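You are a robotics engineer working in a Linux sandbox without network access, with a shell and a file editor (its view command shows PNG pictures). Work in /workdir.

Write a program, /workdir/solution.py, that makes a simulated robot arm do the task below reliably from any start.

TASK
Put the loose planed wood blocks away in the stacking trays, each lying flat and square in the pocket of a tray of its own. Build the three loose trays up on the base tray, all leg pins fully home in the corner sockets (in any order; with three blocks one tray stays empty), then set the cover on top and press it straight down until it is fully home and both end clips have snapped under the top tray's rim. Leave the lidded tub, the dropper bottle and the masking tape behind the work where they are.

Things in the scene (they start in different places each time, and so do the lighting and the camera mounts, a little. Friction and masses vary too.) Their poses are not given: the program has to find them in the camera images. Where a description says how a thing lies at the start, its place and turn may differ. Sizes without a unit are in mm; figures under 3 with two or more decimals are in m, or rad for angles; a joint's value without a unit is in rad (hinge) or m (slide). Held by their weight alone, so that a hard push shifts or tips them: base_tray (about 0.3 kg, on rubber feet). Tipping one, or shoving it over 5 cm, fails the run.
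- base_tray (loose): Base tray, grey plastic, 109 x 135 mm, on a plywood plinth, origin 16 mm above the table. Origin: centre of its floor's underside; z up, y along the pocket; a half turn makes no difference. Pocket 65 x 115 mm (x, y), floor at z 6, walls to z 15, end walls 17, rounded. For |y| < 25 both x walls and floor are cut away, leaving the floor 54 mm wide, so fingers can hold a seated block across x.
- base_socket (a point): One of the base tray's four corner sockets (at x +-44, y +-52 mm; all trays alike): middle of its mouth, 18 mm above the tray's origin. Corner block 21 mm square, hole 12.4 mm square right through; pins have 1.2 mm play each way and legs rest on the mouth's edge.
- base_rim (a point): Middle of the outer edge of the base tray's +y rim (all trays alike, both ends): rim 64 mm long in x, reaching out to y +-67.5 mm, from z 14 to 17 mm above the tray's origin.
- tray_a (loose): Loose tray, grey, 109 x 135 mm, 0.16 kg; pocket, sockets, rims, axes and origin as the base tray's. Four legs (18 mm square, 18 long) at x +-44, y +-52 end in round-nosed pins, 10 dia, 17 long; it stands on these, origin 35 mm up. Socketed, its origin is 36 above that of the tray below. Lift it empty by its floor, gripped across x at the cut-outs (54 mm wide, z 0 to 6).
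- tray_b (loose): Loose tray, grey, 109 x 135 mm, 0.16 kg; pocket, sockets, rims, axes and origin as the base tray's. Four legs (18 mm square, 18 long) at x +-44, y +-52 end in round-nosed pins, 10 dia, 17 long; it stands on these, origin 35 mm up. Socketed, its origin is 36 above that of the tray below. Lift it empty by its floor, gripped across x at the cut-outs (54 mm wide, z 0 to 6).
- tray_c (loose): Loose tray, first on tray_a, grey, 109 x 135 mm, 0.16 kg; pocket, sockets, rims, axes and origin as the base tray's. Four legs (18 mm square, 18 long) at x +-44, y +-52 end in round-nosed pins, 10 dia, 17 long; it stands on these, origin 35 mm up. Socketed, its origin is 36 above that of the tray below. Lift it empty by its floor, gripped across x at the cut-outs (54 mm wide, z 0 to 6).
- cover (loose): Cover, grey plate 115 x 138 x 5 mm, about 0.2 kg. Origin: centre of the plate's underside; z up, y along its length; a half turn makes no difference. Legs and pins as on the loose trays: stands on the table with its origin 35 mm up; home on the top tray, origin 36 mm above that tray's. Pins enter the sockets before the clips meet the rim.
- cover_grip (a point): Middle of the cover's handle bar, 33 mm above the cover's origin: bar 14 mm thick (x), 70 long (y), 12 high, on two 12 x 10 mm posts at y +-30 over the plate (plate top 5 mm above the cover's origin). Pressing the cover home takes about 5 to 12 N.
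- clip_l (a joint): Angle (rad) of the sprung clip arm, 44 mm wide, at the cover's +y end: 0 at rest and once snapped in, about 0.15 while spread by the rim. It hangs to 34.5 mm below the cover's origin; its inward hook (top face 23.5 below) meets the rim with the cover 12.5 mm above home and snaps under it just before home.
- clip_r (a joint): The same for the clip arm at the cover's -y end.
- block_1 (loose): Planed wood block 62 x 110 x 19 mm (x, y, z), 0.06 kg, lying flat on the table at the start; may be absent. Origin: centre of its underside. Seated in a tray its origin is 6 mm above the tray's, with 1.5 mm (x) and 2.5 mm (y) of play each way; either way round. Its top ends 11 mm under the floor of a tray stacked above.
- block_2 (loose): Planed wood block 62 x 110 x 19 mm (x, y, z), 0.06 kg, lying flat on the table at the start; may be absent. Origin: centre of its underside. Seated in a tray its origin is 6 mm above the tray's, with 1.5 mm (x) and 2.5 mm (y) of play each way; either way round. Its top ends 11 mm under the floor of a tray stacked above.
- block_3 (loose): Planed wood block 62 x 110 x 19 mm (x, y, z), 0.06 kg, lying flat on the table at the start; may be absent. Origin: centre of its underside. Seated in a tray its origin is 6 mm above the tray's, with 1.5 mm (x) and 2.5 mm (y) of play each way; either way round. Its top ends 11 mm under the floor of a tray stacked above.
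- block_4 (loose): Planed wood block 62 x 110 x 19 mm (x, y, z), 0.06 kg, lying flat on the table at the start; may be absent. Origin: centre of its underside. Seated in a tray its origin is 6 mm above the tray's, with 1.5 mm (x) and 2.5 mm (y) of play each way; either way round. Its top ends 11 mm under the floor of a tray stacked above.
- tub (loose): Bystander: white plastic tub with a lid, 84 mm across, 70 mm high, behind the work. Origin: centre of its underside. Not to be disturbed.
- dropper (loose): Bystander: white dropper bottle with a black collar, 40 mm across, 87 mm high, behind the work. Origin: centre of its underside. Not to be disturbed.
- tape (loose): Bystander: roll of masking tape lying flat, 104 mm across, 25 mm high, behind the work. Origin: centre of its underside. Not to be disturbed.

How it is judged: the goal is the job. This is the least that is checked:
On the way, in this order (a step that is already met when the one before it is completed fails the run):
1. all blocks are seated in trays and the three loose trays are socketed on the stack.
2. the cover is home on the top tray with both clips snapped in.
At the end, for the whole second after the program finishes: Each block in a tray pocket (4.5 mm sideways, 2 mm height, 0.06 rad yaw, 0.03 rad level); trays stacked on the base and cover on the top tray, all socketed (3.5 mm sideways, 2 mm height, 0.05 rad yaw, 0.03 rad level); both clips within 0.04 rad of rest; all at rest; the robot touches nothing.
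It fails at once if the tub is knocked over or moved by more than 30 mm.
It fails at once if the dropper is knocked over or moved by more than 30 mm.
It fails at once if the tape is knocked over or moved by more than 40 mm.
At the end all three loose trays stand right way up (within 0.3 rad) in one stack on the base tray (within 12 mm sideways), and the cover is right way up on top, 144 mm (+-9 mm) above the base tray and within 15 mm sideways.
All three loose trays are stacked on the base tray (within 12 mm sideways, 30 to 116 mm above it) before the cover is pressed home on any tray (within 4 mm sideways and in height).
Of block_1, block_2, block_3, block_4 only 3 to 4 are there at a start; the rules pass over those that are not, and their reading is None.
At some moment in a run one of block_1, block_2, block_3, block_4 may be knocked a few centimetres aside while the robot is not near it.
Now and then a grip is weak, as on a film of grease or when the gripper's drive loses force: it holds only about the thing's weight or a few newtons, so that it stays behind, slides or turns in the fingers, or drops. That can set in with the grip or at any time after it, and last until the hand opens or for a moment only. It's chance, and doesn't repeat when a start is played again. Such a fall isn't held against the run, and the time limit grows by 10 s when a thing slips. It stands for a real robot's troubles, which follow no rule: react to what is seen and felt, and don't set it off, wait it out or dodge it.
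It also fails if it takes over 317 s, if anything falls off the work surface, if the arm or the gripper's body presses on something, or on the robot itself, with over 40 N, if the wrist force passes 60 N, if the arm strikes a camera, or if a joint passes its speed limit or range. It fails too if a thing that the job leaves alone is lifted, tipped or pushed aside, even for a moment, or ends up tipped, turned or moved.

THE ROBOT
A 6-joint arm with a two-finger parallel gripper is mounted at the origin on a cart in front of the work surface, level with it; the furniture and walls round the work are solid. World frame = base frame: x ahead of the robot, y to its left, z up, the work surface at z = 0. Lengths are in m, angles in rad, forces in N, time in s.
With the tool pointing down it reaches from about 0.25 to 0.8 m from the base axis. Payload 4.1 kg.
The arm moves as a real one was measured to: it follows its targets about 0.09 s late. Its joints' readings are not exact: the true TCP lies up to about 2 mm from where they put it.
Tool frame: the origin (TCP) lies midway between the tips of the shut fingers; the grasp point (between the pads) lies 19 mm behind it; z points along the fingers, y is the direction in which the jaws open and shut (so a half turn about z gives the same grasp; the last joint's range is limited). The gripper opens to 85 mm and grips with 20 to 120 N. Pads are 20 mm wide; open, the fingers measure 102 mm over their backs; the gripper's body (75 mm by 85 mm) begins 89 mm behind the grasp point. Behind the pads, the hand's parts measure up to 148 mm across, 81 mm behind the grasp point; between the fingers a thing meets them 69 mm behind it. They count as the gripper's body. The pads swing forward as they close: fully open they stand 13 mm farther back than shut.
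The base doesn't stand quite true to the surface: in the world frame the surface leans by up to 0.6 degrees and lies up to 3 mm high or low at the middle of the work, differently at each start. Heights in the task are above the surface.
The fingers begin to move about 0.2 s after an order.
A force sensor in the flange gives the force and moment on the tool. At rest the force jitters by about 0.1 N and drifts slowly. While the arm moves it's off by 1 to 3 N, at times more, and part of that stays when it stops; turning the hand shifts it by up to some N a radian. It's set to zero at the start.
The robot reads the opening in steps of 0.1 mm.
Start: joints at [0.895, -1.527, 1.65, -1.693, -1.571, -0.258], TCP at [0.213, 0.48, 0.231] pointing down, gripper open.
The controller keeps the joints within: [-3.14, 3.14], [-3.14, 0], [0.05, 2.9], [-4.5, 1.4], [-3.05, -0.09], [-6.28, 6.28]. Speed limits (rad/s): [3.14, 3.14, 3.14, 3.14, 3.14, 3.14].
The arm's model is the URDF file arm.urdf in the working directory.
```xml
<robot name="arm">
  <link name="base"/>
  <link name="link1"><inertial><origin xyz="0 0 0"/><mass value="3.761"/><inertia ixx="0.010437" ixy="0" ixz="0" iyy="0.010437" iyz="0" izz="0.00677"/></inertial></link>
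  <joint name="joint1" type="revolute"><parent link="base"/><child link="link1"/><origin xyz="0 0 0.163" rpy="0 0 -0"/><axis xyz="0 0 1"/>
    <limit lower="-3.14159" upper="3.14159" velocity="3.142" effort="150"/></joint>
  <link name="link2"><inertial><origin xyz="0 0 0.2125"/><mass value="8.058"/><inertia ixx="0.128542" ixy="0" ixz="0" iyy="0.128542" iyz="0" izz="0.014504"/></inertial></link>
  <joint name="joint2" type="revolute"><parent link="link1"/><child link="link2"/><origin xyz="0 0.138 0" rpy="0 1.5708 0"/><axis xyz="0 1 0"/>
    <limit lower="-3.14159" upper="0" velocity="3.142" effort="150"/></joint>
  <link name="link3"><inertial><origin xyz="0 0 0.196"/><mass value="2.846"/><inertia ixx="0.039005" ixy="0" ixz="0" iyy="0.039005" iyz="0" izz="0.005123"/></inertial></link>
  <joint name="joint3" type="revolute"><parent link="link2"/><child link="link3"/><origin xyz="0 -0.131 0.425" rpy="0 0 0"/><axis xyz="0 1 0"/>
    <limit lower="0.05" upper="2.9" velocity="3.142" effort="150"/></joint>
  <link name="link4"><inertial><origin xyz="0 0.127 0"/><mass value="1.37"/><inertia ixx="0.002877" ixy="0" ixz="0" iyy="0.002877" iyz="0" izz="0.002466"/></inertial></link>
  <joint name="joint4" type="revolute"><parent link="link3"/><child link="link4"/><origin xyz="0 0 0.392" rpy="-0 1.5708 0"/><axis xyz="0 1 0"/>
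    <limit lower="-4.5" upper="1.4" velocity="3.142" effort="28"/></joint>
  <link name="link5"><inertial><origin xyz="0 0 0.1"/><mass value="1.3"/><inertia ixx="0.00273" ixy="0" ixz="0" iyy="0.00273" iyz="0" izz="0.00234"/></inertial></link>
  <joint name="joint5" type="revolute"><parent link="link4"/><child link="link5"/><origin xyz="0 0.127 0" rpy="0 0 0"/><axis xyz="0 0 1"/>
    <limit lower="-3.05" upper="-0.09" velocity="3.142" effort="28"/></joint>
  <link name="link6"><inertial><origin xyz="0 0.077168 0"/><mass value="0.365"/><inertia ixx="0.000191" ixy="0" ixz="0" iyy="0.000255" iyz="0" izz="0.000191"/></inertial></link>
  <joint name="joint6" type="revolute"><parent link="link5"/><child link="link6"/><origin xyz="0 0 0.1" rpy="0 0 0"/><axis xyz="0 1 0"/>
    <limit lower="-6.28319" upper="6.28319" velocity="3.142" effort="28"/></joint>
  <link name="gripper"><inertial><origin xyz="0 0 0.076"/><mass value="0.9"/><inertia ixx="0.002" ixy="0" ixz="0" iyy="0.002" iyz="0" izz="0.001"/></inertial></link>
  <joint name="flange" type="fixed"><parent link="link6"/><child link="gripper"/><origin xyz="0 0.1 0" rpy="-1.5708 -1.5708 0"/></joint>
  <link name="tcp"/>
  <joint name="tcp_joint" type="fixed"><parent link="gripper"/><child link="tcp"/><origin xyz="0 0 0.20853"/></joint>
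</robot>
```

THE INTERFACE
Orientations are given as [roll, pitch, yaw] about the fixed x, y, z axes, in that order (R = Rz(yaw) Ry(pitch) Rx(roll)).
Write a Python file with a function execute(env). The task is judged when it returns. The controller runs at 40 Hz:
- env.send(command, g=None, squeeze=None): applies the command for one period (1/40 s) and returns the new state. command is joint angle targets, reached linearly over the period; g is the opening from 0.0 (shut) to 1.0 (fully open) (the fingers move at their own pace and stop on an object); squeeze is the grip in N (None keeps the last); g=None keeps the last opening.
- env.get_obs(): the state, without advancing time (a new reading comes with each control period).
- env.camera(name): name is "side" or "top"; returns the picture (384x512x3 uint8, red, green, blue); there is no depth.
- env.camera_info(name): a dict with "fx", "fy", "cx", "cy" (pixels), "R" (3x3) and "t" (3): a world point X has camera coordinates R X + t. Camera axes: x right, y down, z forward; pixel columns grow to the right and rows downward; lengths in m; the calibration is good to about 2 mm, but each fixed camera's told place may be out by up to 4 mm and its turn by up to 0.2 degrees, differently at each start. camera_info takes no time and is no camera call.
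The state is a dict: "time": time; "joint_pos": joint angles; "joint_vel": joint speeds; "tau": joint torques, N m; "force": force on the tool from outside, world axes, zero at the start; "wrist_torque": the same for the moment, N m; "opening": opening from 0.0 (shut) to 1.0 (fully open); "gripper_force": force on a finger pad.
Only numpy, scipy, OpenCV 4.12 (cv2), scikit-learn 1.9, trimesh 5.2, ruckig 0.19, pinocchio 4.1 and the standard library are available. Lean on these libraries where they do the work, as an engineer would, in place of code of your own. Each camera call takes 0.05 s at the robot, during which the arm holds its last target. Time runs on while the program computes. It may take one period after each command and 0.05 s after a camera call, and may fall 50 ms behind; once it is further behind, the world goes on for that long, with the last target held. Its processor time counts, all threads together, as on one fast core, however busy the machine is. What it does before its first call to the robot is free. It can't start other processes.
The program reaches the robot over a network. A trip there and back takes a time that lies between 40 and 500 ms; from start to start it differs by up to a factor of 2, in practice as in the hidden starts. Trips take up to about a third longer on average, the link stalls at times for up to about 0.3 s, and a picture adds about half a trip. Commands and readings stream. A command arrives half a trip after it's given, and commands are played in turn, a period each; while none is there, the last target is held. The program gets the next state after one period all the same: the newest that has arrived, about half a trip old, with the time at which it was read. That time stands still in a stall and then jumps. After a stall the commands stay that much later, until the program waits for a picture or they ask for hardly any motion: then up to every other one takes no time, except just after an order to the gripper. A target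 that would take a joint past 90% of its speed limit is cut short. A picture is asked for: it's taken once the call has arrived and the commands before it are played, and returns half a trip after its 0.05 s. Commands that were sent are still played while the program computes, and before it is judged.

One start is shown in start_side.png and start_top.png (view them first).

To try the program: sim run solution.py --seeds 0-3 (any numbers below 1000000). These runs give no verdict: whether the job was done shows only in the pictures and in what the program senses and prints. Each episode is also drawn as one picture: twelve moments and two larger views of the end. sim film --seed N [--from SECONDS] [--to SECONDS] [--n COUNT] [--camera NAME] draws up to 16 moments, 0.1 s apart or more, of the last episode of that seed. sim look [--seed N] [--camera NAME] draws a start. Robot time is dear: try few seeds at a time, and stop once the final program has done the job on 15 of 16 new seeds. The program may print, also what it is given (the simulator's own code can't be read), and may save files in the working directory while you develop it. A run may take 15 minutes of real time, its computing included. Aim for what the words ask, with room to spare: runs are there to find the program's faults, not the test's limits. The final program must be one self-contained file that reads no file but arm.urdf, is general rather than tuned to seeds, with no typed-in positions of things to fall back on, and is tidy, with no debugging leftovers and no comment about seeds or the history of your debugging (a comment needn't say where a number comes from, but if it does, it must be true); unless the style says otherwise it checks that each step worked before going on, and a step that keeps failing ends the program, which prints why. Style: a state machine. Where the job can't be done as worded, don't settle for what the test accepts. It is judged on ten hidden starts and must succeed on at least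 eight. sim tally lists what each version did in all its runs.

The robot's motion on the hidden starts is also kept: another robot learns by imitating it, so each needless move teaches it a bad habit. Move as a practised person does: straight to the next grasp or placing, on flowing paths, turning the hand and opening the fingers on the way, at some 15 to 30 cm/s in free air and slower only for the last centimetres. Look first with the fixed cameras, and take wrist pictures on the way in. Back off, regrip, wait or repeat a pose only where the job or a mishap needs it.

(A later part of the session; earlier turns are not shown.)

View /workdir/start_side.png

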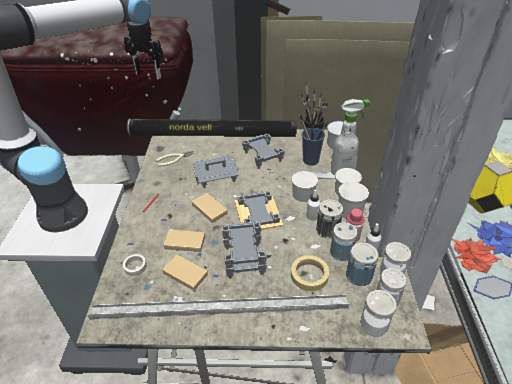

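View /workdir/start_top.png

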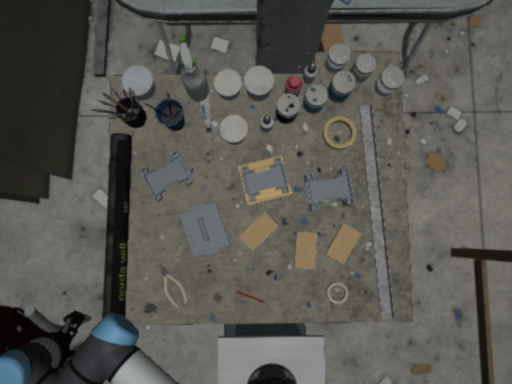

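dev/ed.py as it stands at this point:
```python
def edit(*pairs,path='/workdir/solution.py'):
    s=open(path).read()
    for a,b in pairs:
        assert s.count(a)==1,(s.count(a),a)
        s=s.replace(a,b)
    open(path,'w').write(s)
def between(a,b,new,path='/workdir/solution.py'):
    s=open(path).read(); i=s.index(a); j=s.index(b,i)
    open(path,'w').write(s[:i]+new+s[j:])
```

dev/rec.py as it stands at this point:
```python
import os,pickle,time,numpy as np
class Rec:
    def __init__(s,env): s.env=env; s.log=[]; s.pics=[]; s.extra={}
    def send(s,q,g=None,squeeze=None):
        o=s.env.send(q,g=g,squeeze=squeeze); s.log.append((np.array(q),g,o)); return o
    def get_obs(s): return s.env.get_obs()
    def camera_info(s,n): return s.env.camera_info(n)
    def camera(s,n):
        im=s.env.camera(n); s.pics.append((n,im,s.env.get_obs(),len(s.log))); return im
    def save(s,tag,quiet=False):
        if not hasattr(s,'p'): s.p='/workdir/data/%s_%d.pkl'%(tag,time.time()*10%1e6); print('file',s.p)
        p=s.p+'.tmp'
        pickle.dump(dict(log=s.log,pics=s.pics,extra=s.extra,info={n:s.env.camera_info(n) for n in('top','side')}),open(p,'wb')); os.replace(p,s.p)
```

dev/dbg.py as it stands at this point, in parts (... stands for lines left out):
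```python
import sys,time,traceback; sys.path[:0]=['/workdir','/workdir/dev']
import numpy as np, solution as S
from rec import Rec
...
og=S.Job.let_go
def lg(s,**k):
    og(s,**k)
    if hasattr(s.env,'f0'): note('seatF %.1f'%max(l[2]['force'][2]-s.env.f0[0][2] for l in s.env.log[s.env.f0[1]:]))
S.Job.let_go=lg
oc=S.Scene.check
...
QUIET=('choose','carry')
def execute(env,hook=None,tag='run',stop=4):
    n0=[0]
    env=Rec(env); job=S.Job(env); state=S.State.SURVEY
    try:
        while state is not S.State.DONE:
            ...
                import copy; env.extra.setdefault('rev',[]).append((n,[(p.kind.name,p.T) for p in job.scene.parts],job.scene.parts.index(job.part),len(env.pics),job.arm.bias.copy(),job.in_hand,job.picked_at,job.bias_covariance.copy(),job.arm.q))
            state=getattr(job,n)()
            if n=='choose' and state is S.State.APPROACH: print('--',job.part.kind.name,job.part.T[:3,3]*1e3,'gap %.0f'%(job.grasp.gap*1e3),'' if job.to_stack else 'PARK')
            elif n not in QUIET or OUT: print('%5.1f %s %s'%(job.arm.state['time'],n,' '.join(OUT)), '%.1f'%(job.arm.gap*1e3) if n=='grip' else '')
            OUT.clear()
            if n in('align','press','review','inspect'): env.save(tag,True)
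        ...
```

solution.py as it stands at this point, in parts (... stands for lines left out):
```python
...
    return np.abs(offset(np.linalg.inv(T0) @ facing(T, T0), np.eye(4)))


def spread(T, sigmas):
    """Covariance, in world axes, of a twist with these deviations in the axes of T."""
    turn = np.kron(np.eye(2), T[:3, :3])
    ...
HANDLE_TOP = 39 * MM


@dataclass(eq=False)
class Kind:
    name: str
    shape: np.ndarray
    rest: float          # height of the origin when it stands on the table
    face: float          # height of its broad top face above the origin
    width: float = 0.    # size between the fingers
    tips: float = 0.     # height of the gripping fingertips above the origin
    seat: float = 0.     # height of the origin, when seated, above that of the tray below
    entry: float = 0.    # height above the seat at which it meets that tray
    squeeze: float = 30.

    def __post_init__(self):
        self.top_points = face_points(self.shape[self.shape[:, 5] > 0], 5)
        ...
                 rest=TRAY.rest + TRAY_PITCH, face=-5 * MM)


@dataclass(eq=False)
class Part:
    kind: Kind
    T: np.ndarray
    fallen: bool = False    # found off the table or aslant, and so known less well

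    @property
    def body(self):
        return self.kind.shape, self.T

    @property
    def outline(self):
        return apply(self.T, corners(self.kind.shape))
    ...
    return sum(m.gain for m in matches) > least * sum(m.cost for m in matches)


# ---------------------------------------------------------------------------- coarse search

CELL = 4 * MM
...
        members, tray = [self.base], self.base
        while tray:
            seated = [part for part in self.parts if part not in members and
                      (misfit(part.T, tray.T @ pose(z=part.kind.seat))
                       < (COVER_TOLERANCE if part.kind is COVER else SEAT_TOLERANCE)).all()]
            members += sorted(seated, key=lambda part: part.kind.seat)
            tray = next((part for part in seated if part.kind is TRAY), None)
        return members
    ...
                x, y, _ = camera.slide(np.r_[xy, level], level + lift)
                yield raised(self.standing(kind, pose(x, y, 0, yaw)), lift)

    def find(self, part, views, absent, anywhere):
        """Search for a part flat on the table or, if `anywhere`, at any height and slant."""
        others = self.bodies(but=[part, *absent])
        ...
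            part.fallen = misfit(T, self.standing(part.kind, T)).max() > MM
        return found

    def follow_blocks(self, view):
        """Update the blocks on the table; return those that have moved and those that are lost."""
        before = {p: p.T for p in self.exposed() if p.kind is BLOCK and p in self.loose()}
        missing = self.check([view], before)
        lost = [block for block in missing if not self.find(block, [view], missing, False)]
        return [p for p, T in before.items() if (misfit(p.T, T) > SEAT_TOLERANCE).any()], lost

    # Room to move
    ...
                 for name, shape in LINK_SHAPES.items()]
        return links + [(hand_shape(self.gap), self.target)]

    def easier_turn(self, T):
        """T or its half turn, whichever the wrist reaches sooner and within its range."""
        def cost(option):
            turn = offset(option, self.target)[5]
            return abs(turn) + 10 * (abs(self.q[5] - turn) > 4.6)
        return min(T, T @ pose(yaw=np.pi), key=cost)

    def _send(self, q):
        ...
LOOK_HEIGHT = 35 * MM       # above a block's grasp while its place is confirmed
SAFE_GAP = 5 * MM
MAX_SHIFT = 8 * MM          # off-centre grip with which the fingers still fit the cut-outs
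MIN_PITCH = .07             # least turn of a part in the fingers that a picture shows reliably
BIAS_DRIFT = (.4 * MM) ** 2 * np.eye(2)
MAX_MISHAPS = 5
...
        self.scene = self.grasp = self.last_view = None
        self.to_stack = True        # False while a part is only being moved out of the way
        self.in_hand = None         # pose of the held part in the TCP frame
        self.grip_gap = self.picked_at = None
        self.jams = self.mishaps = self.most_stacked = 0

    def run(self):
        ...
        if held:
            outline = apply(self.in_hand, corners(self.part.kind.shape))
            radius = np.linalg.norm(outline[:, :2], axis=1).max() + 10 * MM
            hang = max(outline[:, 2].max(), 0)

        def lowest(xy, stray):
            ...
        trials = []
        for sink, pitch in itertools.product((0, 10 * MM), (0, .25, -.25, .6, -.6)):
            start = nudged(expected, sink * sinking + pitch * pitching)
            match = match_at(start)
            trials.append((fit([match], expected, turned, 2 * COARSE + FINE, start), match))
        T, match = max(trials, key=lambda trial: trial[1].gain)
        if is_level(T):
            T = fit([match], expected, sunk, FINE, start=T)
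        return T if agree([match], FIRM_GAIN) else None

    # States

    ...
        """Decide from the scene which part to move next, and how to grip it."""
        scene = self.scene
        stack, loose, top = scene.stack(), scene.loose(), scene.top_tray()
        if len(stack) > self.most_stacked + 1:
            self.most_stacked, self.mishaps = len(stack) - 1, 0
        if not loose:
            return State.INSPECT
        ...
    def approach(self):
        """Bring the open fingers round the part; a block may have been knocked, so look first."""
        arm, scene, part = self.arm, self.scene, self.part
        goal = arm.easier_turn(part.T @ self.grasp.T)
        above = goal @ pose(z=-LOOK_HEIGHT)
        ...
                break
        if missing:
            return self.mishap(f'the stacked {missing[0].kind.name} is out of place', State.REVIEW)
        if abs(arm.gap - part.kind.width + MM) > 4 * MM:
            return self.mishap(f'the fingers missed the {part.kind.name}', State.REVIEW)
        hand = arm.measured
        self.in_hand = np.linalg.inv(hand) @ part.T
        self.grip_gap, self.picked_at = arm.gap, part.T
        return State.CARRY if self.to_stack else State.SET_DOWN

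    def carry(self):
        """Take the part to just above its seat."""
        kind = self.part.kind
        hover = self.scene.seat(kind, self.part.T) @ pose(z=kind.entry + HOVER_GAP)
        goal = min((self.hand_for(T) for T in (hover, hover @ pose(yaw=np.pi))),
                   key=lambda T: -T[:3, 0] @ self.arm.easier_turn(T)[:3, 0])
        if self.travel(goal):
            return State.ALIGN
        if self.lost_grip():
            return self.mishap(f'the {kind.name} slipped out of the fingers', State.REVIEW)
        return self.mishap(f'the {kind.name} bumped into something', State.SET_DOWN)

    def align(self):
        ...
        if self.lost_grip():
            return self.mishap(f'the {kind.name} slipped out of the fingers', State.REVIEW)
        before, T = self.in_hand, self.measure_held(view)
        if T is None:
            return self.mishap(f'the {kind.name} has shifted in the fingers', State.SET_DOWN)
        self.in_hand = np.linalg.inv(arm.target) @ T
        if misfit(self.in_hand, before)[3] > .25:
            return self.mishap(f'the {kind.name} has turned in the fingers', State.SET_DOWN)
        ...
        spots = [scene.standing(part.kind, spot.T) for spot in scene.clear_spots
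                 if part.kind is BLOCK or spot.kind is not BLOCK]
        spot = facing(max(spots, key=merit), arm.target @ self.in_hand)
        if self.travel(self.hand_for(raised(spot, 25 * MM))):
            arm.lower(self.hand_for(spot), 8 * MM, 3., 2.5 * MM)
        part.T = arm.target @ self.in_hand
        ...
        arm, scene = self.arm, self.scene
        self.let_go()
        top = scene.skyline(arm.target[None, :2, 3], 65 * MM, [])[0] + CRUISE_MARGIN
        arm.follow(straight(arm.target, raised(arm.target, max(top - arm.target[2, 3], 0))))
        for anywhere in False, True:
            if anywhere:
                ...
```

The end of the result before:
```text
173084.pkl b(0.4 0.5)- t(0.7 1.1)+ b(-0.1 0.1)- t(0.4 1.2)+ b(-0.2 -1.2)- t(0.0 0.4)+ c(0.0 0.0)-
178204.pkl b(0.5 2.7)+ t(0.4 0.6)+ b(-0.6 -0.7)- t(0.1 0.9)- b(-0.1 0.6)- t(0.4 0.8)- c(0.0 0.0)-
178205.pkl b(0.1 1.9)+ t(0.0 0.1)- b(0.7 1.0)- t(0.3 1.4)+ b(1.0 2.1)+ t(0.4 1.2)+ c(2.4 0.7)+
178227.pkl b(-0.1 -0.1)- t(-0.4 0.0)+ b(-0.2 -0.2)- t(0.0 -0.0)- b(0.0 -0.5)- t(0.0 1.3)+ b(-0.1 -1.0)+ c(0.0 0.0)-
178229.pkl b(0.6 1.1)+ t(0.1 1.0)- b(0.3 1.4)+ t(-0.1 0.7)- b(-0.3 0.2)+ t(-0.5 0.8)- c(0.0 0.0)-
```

```bash
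cd /workdir; python - <<'E'
import sys; sys.path.insert(0,'dev')
from ed import *
between("    def find(self","    def follow_blocks",'''    def _isolated(self, part, T, camera):
        """Whether a part seen at T on the table could not instead be lying on another part."""
        footprint = apply(T, part.kind.top_points * [1, 1, 0])
        sight = [camera.slide(T[:3, 3], T[2, 3] + lift) for lift in np.arange(0, .2, .01)]
        return self.nearest(np.vstack([footprint, sight]), [part])[0] > 0

    def find(self, part, views, absent, anywhere):
        """Search for a part: near its old pose, on the table or, if `anywhere`, at any slant."""
        kind, others = part.kind, self.bodies(but=[part, *absent])
        free = np.diag(np.square([.03] * 3 + [.4] * 3))

        def best(starts, prior, softenings, fine, count=1):
            trials = []
            for T in starts:
                matches = self._matches(views, [Part(kind, T)], [part, *absent], fine, 10)
                T = fit(matches, T, sliding(T, .03, .5) if prior is None else prior, softenings)
                trials.append(Trial(T, matches))
            return sorted(trials, key=lambda trial: -trial.gain)[:count]

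        starts = [part.T, self.standing(kind, part.T)]
        starts += [T for view in views for T in self._guesses(part, view, others, [0.])]
        rough, = best(starts, None, (3., *COARSE), 1)
        found, = best([rough.T], None, (1., *FINE), 3)
        if anywhere:
            lifts = np.arange(0, self.top_tray().T[2, 3] + .04, .015)
            starts = [found.T, self.seat(kind, part.T),
                      *self._guesses(part, views[0], others, lifts)]
            slants = [[0, 0, 0, a, b, 0] for a, b in ((0, 0), (.3, 0), (-.3, 0), (0, .3), (0, -.3))]
            starts = [nudged(trial.T, slant) for trial in best(starts, free, (3., 3., *COARSE), 1, 3)
                      for slant in slants]
            slanted, = best([best(starts, free, 2 * COARSE, 2)[0].T], free, 2 * FINE, 3)
            if slanted.gain > found.gain and not near(slanted.T, found.T, SEAT_TOLERANCE / 2):
                found = slanted
            believed = agree(found.matches)
        else:
            believed = agree(found.matches, FIRM_GAIN) and (
                near(found.T, part.T, SEAT_TOLERANCE)
                or near(found.T, self.standing(kind, found.T), SEAT_TOLERANCE)
                and self._isolated(part, found.T, views[-1].camera))
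        if not believed or found.T[2, 2] < .7:
            return False
        part.T = found.T
        part.fallen = not near(found.T, self.standing(kind, found.T), SEAT_TOLERANCE / 2)
        return True

''')
edit(("def spread(T",'''def near(T, T0, tolerance):
    return (misfit(T, T0) < tolerance).all()


def spread(T'''),
("# ---------------------------------------------------------------------------- coarse search",'''@dataclass
class Trial:
    """One of several rival fits."""
    T: np.ndarray
    matches: list

    @property
    def gain(self):
        return sum(match.gain for match in self.matches)


# ---------------------------------------------------------------------------- coarse search'''),
("""                      (misfit(part.T, tray.T @ pose(z=part.kind.seat))
                       < (COVER_TOLERANCE if part.kind is COVER else SEAT_TOLERANCE)).all()]
""","""                      near(part.T, tray.T @ pose(z=part.kind.seat),
                           COVER_TOLERANCE if part.kind is COVER else SEAT_TOLERANCE)]
"""),
("if (misfit(p.T, T) > SEAT_TOLERANCE).any()], lost","if not near(p.T, T, SEAT_TOLERANCE)], lost"),
("""            match = match_at(start)
            trials.append((fit([match], expected, turned, 2 * COARSE + FINE, start), match))
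        T, match = max(trials, key=lambda trial: trial[1].gain)
        if is_level(T):
            T = fit([match], expected, sunk, FINE, start=T)
        return T if agree([match], FIRM_GAIN) else None
""","""            matches = [match_at(start)]
            trials.append(Trial(fit(matches, expected, turned, 2 * COARSE + FINE, start), matches))
        best = max(trials, key=lambda trial: trial.gain)
        if is_level(best.T):
            best.T = fit(best.matches, expected, sunk, FINE, start=best.T)
        return best.T if agree(best.matches, FIRM_GAIN) else None
"""),
('''    def easier_turn(self, T):
        """T or its half turn, whichever the wrist reaches sooner and within its range."""
''','''    def easier(self, T, other=None):
        """T or the other (its half turn), whichever the wrist reaches sooner, within its range."""
'''),
("min(T, T @ pose(yaw=np.pi), key=cost)","min(T, T @ pose(yaw=np.pi) if other is None else other, key=cost)"),
("""        goal = min((self.hand_for(T) for T in (hover, hover @ pose(yaw=np.pi))),
                   key=lambda T: -T[:3, 0] @ self.arm.easier_turn(T)[:3, 0])
        if self.travel(goal):
""","""        goal = self.arm.easier(self.hand_for(hover), self.hand_for(hover @ pose(yaw=np.pi)))
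        if self.travel(goal):
"""),
("""        return self.mishap(f'the {kind.name} bumped""","""        self.slack = UNKNOWN_HANG
        return self.mishap(f'the {kind.name} bumped"""),
("""        if T is None:
""","""        if T is None:
            self.slack = UNKNOWN_HANG
"""),
("hang = max(outline[:, 2].max(), 0)","hang = max(outline[:, 2].max(), 0) + self.slack"),
("self.hand_for(raised(spot, 25 * MM))","self.hand_for(raised(spot, 20 * MM + self.slack))"),
("""        hand = arm.measured
        self.in_hand = np.linalg.inv(hand) @ part.T
        self.grip_gap, self.picked_at = arm.gap, part.T
""","""        self.in_hand = np.linalg.inv(arm.measured) @ raised(part.T, -GRIP_SAG)
        self.grip_gap, self.picked_at, self.slack = arm.gap, part.T, 0.
"""),
("        self.grip_gap = self.picked_at = None\n","        self.slack = 0.             # how much lower than that it may hang\n        self.grip_gap = self.picked_at = None\n"),
("MIN_PITCH =","GRIP_SAG = .6 * MM          # a part hangs this much lower once it is lifted\nUNKNOWN_HANG = 45 * MM      # how much lower a part may hang after an unmeasured slip\nMIN_PITCH ="),
("abs(arm.gap - part.kind.width + MM) > 4 * MM","not -5.5 * MM < arm.gap - part.kind.width < 2.5 * MM"),
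("""        if len(stack) > self.most_stacked + 1:
            self.most_stacked, self.mishaps = len(stack) - 1, 0""","""        if len(stack) > self.most_stacked:
            self.most_stacked, self.mishaps = len(stack), 0"""),
("max(top - arm.target[2, 3], 0))))","max(top - arm.target[2, 3], .03))))"),
)
s=open('solution.py').read().replace('easier_turn','easier'); open('solution.py','w').write(s)
edit(("QUIET=","ofi=S.Scene.find\ndef fi(s,p,v,ab,any_):\n    r=ofi(s,p,v,ab,any_); note('[find %s %s %s %s]'%(p.kind.name,'any' if any_ else 'flat',r,np.r_[p.T[:3,3],p.T[:2,2]]*1e3 if r else '')); return r\nS.Scene.find=fi\nQUIET="),
("env=Rec(env); job","env=env if isinstance(env,Rec) else Rec(env); job"),("stop=4","stop=12"),
("elif n not in QUIET or OUT:","elif n not in QUIET and not(n in('approach','grip','release') and job.mishaps==0):"),
("    if hasattr(s.env,'f0')","    if hasattr(s.env,'f0') and k"),
path='dev/dbg.py')
E
cat > dev/drop.py <<'E'
import sys; sys.path[:0]=['/workdir','/workdir/dev']
import numpy as np, dbg, solution as S
from rec import Rec
rng=np.random.default_rng()
class Drop(Rec):
    at=None; left=0
    def send(s,q,g=None,squeeze=None):
        if s.at is not None:
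            j=s.job; d=np.linalg.norm(j.arm.target[:2,3]-j.scene.base.T[:2,3])
            if d<s.at: s.at=None; s.left=9; s.g=(j.arm.gap+.007)/.085; print('   INJECT at dist %.0f z %.0f'%(d*1e3,j.arm.target[2,3]*1e3))
        if s.left: s.left-=1; g=s.g
        return super().send(q,g,squeeze)
def execute(env):
    env=Drop(env); n=[0]; done=set()
    def hook(job,state):
        env.job=job
        if state is S.State.CARRY and job.part not in done and n[0]<3 and rng.random()<.5:
            n[0]+=1; done.add(job.part); d=np.linalg.norm(job.part.T[:2,3]-job.scene.base.T[:2,3]); env.at=d*rng.uniform(.25,1.)
        elif state is not S.State.CARRY: env.at=None
    dbg.execute(env,hook,'drop')
E
time sim run dev/drop.py --seeds 7-10 | grep -v "insert short=None"
```

```text
seed 7: ran (98.62 s, 13.37 s of it while the program computed)
  peaks (forces smoothed over 0.04 s; joint_speed as a share of its limit): {'wrist_N': 38.76, 'joint_speed': 0.63}
  printed:
      0.5 survey ts8.5 ts17.6 ts19.4 ts16.4 ts17.1 ts6.7 ts7.6 ts3.5 
    -- block [409.9 126.2   1.2] gap 37 
       INJECT at dist 69 z 95
    7.3 s: the block slipped out of the fingers
     12.4 review s1.6 s1.8 ts14.4 s11.0 ts14.2 ts7.3 ts7.3 ts3.4 s0.6 [find block flat False ] ts2.6 ts2.6 ts17.6 ts19.4 ts16.5 ts6.7 ts7.6 ts3.5 ts15.4 [find block any True [564.2 122.   23.6 -21.6 -19.9]] 
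    file /workdir/data/drop_183780.pkl
    -- tray [615.7 291.7  37.1] gap 54 
       INJECT at dist 116 z 119
    18.8 s: the tray slipped out of the fingers
     24.1 review s1.2 s0.6 ts14.5 s11.5 ts14.8 ts7.3 ts3.4 s0.5 [find tray flat False ] s0.4 [find block flat False ] ts0.9 ts0.4 ts17.5 ts19.3 ts16.7 ts6.8 ts3.5 ts3.5 [find tray any True [593.2 171.3  47.5 113.5 186.1]] ts8.0 [find block any True [564.3 121.2  23.6 -21.5 -20. ]] 
    -- tray [593.2 171.3  47.5] gap 7 
     34.0 approach short=None Fmax[-0.7  0.8  2.4] 
     34.7 grip s4.3 s4.0 <ba [ 0.  -1.3 -7.3]> s8.5 51.5
     36.4 align s4.6 p9 held[ 1.2  2.3  0.   0.1 -2.4 -1.9] bias[-0.7 -1.9] 
    39.4 s: the tray caught on the tray below
     39.4 insert short=4.4 Fmax[-9.4 -3.5 30.9] 
     39.7 align s5.3 p3 held[-0.5 -0.2  0.   0.  -2.1 -1. ] bias[-0.5 -1.6] 
     42.0 release s-0.0 s11.1 s6.6 s11.9 [find block flat True [ 374.1 -162.3   -0.9    1.1   -7.2]] seatF 30.2 
    -- block [507.8 -45.3  -0.2] gap 31 
     48.4 align s26.5 p-10 held[ 1.1 -1.7 -0.  -0.1  0.  -1.4] bias[-0.7 -0.4] 
    -- tray [ 613.9 -189.7   69.6] gap 21 
     56.1 align s11.1 p-4 held[ 0.6 -0.2 -0.  -0.  -0.3  1.6] bias[-0.9 -0.5] 
    -- block [ 374.1 -162.1   -0.9] gap 6 
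     65.2 align s27.1 p-11 held[-0.   0.7  0.  -0.2  0.2  0.5] bias[-0.9 -0.8] 
    -- tray [ 614.2 -189.7   33.6] gap 91 
     72.8 align s11.9 p-1 held[ 0.5 -0.3 -0.  -0.  -0.3  0.2] bias[-1.1 -0.7] 
    -- block [ 439.9 -240.    -1.5] gap 232 
     81.8 align s26.2 p-15 held[ 0.1  0.4  0.  -0.1 -0.1 -1.5] bias[-1.1 -0.9] 
    -- cover [413.5 306.4  37.4] gap 73 
       INJECT at dist 168 z 220
    88.7 s: the cover slipped out of the fingers
     93.7 review s3.8 s7.6 <bl [-3.4  2.   1.2]> s4.7 [find cover flat False ] ts5.1 ts11.5 ts8.6 [find cover any True [461.4 192.   36.6   1.1  -7.2]] 
    FAIL there is no room to grip the cover []
seed 8: ran (158.68 s, 11.05 s of it while the program computed)
  peaks (forces smoothed over 0.04 s; joint_speed as a share of its limit): {'wrist_N': 50.6, 'joint_speed': 0.52}
  printed:
      0.7 survey ts4.4 ts15.2 ts20.4 ts24.2 ts16.7 ts10.7 ts4.1 ts7.1 
    -- block [540.7  98.   -0.2] gap 11 
       INJECT at dist 71 z 95
    8.5 s: the block slipped out of the fingers
     14.5 review s1.2 s1.4 s10.7 ts17.4 ts10.6 t16.5 s4.6 t3.8 s0.7 [find block flat False ] ts1.8 ts1.8 ts0.1 ts24.0 ts5.3 ts10.8 ts4.1 ts7.1 <bl [  6.8  -1.3 167.2]> ts21.7 [find block any True [ 459.8 -164.5    0.3    4.4    0.5]] ts13.9 [find block any True [654.9 -38.7  22.1  -0.7  -3.9]] 
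    file /workdir/data/drop_183843.pkl
    -- tray [ 591.4 -205.8   34.7] gap 51 
       INJECT at dist 174 z 113
    23.4 s: the tray slipped out of the fingers
     25.1 review s1.7 s12.0 s14.0 ts15.3 ts12.3 ts12.3 t3.8 <bl [-0.1  0.2 16. ]> s7.8 [find tray flat True [ 608.8 -171.5   34.6    4.4    0.5]] 
    -- tray [ 608.8 -171.5   34.6] gap 32 
     27.0 approach  
     27.8 grip t3.7 t2.9 t17.2 51.5
     30.0 align s11.7 p-3 held[-0.6  0.1  0.  -0.  -0.   2.3] bias[0.4 0.3] 
     32.5 release s16.0 s8.6 s9.8 seatF 0.5 
    -- block [ 459.8 -164.7    0.3] gap 6 
     38.5 align s31.6 p1 held[-0.2 -0.1  0.  -0.   0.1 -0.8] bias[0.4 0.6] 
     41.1 insert short=4.0 Fmax[-6.8  1.4 33.7] 
    -- tray [649.6 291.   70.2] gap 21 
     47.4 align s12.3 p3 held[ 0.1  0.5 -0.   0.  -0.2  3.2] bias[0.5 0.3] 
    -- block [426.9 -88.7   0.4] gap 89 
     56.1 align s25.7 p2 held[-0.1  0.3 -0.   0.   0.1 -0.7] bias[0.6 0.1] 
    -- tray [650.2 290.7  34.2] gap 49 
       INJECT at dist 126 z 158
    64.8 s: the tray slipped out of the fingers
     70.7 review s3.1 s9.5 ts21.2 ts12.2 <bl [ 2.8 -2.4  3.8]> ts0.9 [find tray flat False ] ts4.7 ts9.8 ts24.3 ts11.0 ts2.1 [find tray any True [648.8 176.8  18.  -11.7 -16.5]] 
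    -- tray [648.8 176.8  18. ] gap 78 
     80.6 approach short=None Fmax[-1.9  0.9  1.9] 
     81.3 grip s4.1 <tr [ 1.4 -0.9  3.5]> s13.9 51.2
     83.8 align s2.6 p-19 held[-1.2 -0.2 -0.  -0.1  0.2  0.6] bias[ 0.2 -0.3] 
     86.4 release s10.6 seatF 5.7 
    -- block [429.8 157.1   0.3] gap 31 
     93.0 align s19.2 p2 held[0.4 1.  0.  0.  0.1 0.6] bias[0.5 0. ] 
    -- cover [461.  301.7  35. ] gap 234 
    101.5 align s8.4 p2 held[ 0.9  2.4  0.  -0.   0.2  1.5] bias[0.9 1.4] 
    122.2 press short=-0.5 Fmax[ 10.2 -11.4 -24.3] 
    123.7 s: the cover is not home
    123.7 inspect insp[ 1.  -0.2 -4.  11.9 -8.  -1.8] s8.1 
    129.8 push short=-0.4 Fmax[-7.5  1.3 27.1] 
    130.9 s: the cover is not home
    130.9 inspect insp[ 1.4 -0.3 -4.  13.5 -6.3  1.2] s8.7 
    136.5 push short=-0.4 Fmax[-7.2  1.5 27.2] 
    137.4 s: the cover is not home
    137.4 inspect insp[ 1.7 -0.4 -4.1 12.4 -5.7  1.8] s7.9 
    143.0 push short=-0.4 Fmax[-7.1  1.7 27. ] 
    143.9 s: the cover is not home
    143.9 inspect insp[ 1.9 -0.4 -3.7 19.  -4.6  4.4] s8.1 
    149.7 push short=-0.4 Fmax[-6.6  1.8 27.2] 
    150.6 s: the cover is not home
    150.6 inspect insp[ 2.2 -0.5 -3.9 13.9 -2.7  7.9] s8.3 
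    156.1 push short=-0.4 Fmax[-7.5  1.5 27.4] 
    157.1 s: the cover is not home
    FAIL this step keeps failing, last because the cover is not home ['insp[ 2.5 -0.5 -3.8 17.5 -2.8  8. ]', 's9.2']
seed 9: stopped at 24.37 s: the force at the wrist passed 60 N (24.37 s, 2.72 s of it while the program computed)
  peaks (forces smoothed over 0.04 s; joint_speed as a share of its limit): {'wrist_N': 60.21, 'joint_speed': 0.48}
  printed:
      0.8 survey ts7.1 ts23.9 ts18.8 ts14.4 ts8.3 ts12.6 ts3.5 
    -- block [451.5 152.1   0.3] gap 39 
      8.4 align s20.1 p15 held[ 1.9 -0.1  0.   0.1 -0.1 -1.1] bias[1.7 0.3] 
    file /workdir/data/drop_183659.pkl
    -- tray [599.9 293.   34. ] gap 43 
       INJECT at dist 203 z 119
    15.5 s: the tray slipped out of the fingers
     17.3 review s4.6 s8.4 ts18.6 s9.7 ts6.1 ts3.6 ts12.6 [find tray flat True [604.8 225.1  34.2   6.    3.1]] 
    -- tray [604.8 225.1  34.2] gap 49 
     19.2 approach  
     20.0 grip s5.6 s3.6 s10.3 51.5
    20.9 s: the tray slipped out of the fingers
     22.7 review s5.3 s8.5 s14.7 ts14.2 ts8.5 ts4.0 s9.2 [find tray flat True [604.2 225.2  34.2   6.    3.1]] 
    -- tray [604.2 225.2  34.2] gap 49 
     24.2 approach  
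seed 10: ran (255.32 s, 43.67 s of it while the program computed)
  peaks (forces smoothed over 0.04 s; joint_speed as a share of its limit): {'wrist_N': 37.08, 'joint_speed': 0.59}
  printed:
      0.5 survey ts7.5 ts15.8 ts13.0 ts16.1 ts16.9 ts5.6 ts4.9 ts4.6 
    -- block [523.  138.7   1.4] gap 46 
      8.4 align s19.9 p-34 held[ 0.8 -2.8 -0.  -0.1  0.   0.3] bias[-0.4  2. ] 
    file /workdir/data/drop_183662.pkl
    -- tray [673.6 214.3  71.8] gap 21 
     15.5 align s12.0 p-4 held[ 1.   0.4  0.  -0.   0.2 -0.4] bias[0.2 2.2] 
    -- block [522.6 -86.1   0.1] gap 9 
     23.4 align s24.3 p-19 held[-0.  -1.6 -0.  -0.2  0.1  3. ] bias[0.  2.3] 
    -- tray [673.5 214.5  35.8] gap 64 
       INJECT at dist 56 z 122
    30.6 s: the tray slipped out of the fingers
     30.6 align  
     36.5 review s1.5 s0.2 ts13.6 ts9.7 ts6.1 s6.6 ts0.7 [find tray flat False ] s1.0 [find block flat False ] ts1.1 ts0.2 ts15.6 ts13.0 ts5.7 ts5.2 ts3.2 [find tray any True [668.1  77.8  77.7  15.   -5.6]] ts7.2 [find block any True [653.7  39.2  57.9   6.8  -5.7]] 
    -- tray [668.1  77.8  77.7] gap 6 
     47.7 approach short=None Fmax[-1.7  1.7  1.8] 
     48.4 grip s6.3 s4.2 s6.0 51.5
     50.1 align s10.9 p2 held[-1.8  0.5  0.   0.   0.4 -2.6] bias[0.7 2.4] 
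     52.9 release s7.1 s5.4 seatF 1.3 
    -- block [432.4  -0.9   1.2] gap 95 
       INJECT at dist 91 z 129
    58.6 s: the block slipped out of the fingers
     64.1 review s1.8 s1.0 ts9.8 ts6.3 s6.7 <tr [ 1.1 -0.7 -0.3]> ts1.6 [find block flat False ] ts1.1 ts1.0 ts12.9 ts5.7 ts5.2 ts16.6 [find block any True [615.7  37.  105.6  60.6  -5.3]] 
    -- block [615.7  37.  105.6] gap 18 
     73.5 approach s12.4 s6.2 short=None Fmax[ 0.6 -1.1  1. ] 
     74.2 grip s6.7 s7.9 <tr [ 2.1 -1.1  9.4]> 59.7
     75.7 align s16.6 p10 held[ 0.2 -0.1 -0.   0.   0.3 -2.3] bias[0.6 2.4] 
     77.9 release s5.4 seatF 0.5 
    -- tray [ 616.7 -188.4   33.9] gap 70 
       INJECT at dist 104 z 159
    82.7 s: the tray slipped out of the fingers
     84.2 review s6.5 s11.6 ts10.3 ts6.4 s2.8 [find tray flat True [ 600.3 -177.4   34.     6.8   -5.7]] 
    -- tray [ 600.3 -177.4   34. ] gap 60 
     86.5 approach  
    87.5 s: the fingers missed the tray
     87.5 grip t1.7 <tr [-0.9  1.4  2. ]> t20.8 0.0
     93.7 review ts9.8 ts16.5 s7.8 t3.9 ts2.3 [find tray flat False ] ts8.4 ts14.8 ts12.8 ts5.8 ts2.2 [find tray any True [ 598.5 -160.7   13.1  -65.7  -18.9]] 
    -- tray [ 598.5 -160.7   13.1] gap 65 
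    105.3 approach short=None Fmax[ 1.8  1.  -1.1] 
    106.0 grip s11.6 51.4
    108.5 s: the tray has shifted in the fingers
    108.5 align s1.7 p0 s2.2 
    121.8 set_down short=None Fmax[-1.7  0.9  2.5] 
    126.9 review s5.6 s11.5 ts9.4 ts6.5 s2.0 [find tray flat False ] ts7.6 ts15.0 ts12.8 ts5.9 ts1.7 [find tray any True [672.3 214.9  20.9 -25.9 -30.2]] 
    -- tray [672.3 214.9  20.9] gap 51 
    137.3 approach short=None Fmax[-2.   0.7 -1.7] 
    137.9 grip s3.6 s14.0 51.1
    140.4 align s2.6 p-22 held[ 2.7 -0.4  0.  -0.1  0.3  0.6] bias[1.5 2.2] 
    142.9 release s6.2 seatF 18.0 
    -- block [ 426.1 -251.5   -0.2] gap 195 
    147.7 s: the block slipped out of the fingers
    149.2 review ts3.9 ts3.0 ts6.9 s9.5 [find block flat True [ 425.9 -251.8   -0.2    6.8   -5.7]] 
    -- block [ 425.9 -251.8   -0.2] gap 195 
    151.6 approach s8.0 
    152.5 grip s1.6 59.7
    155.2 align s21.1 p-16 held[ 1.3 -3.5 -0.  -0.1  0.2 -1.6] bias[1.2 4.3] 
    157.5 release seatF -0.2 
    -- cover [450.1 293.7  37.8] gap 132 
    160.6 s: the stacked block is out of place
    160.6 grip s0.9 s6.9 <bl [ -2.5   6.6 -12.1]> 11.1
    165.6 review ts3.0 ts0.7 ts1.4 <bl [ 1.  -0.4 10.4]> s7.0 [find cover flat True [450.8 294.7  37.8   6.8  -5.7]] ts0.7 [find tray flat False ] ts3.0 ts0.7 ts1.4 ts5.5 [find cover any True [450.9 293.7  37.7   6.8  -5.7]] ts1.0 [find tray any True [652.3  43.3 117.1 -35.7 -83.9]] 
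    -- block [652.9  36.2 129.9] gap 11 PARK
    175.9 approach s10.0 <bl [-1.1  0.5 -9.9]> 
    176.5 grip s3.5 59.5
    181.8 set_down short=4.8 Fmax[-3.4 -0.8 26.4] 
    183.4 review ts4.5 ts5.5 ts3.6 <tr [-0.8  2.1 11.3]> s5.1 [find block flat True [529.7 134.1   1.3   6.8  -5.7]] 
    -- tray [652.1  45.5 117.3] gap 6 
    190.5 approach short=None Fmax[ 0.8 -0.7 -2.4] 
    191.2 s: the fingers missed the tray
    191.2 grip s3.9 58.0
    196.9 review s2.9 s1.2 ts6.9 ts5.8 <bl [ -0.1  -4.4 -13.1]> ts3.9 [find tray flat False ] ts3.1 ts1.1 ts6.7 ts5.4 <bl [ 0.7 -5.5 14.5]> ts4.7 [find tray any True [652.6  46.4 121.8   9.6  16.8]] 
    -- block [529.4 134.8   1.3] gap 45 
    203.2 approach s7.2 
    203.9 s: the stacked tray is out of place
    203.9 grip s4.8 <tr [-0.2 -1.6  6.5]> 59.7
    205.4 review ts4.2 s3.5 ts6.3 ts4.7 s7.7 [find block flat True [530.2 131.1   1.3   6.8  -5.7]] 
    -- tray [652.8  47.5 121.7] gap 9 PARK
    212.4 approach short=None Fmax[-0.6  0.8 -1.7] 
    213.1 grip s3.7 51.4
    218.1 set_down short=None Fmax[ 0.8  0.8 -1.1] 
    223.8 review s3.8 s3.0 s11.9 s12.1 ts5.9 s1.1 [find tray flat False ] s11.6 [find block flat False ] ts3.4 ts1.7 ts15.3 ts19.0 ts5.5 ts1.1 [find tray any True [674.2 216.1  21.7 -85.9 -19.1]] ts16.1 [find block any True [651.9  44.1  94.    6.8  -5.7]] 
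    -- tray [674.2 216.1  21.7] gap 51 
    236.2 approach short=None Fmax[-1.2  1.5  2.8] 
    237.0 grip s3.7 s13.9 50.8
    239.4 s: the tray has turned in the fingers
    239.4 align s1.5 s2.7 held[  0.3   2.   -3.8 308.6   1.5  -3.6] bias[1.2 4.3] 
    245.3 set_down short=3.4 Fmax[ 1.8 -1.4  4.8] 
    250.6 review ts7.5 ts13.9 s14.0 ts6.4 s1.8 [find tray flat False ] ts7.2 ts14.0 ts19.0 ts5.4 ts1.9 [find tray any True [673.  212.7  20.2  25.5  17.2]] 
    STOP
seed 7 drawn, picture: /workdir/pics/film_34_7.png
seed 8 drawn, picture: /workdir/pics/film_34_8.png
seed 9 drawn, picture: /workdir/pics/film_34_9.png
seed 10 drawn, picture: /workdir/pics/film_34_10.png
4 run

real	14m38.085s
user	0m0.058s
sys	0m0.011s
```

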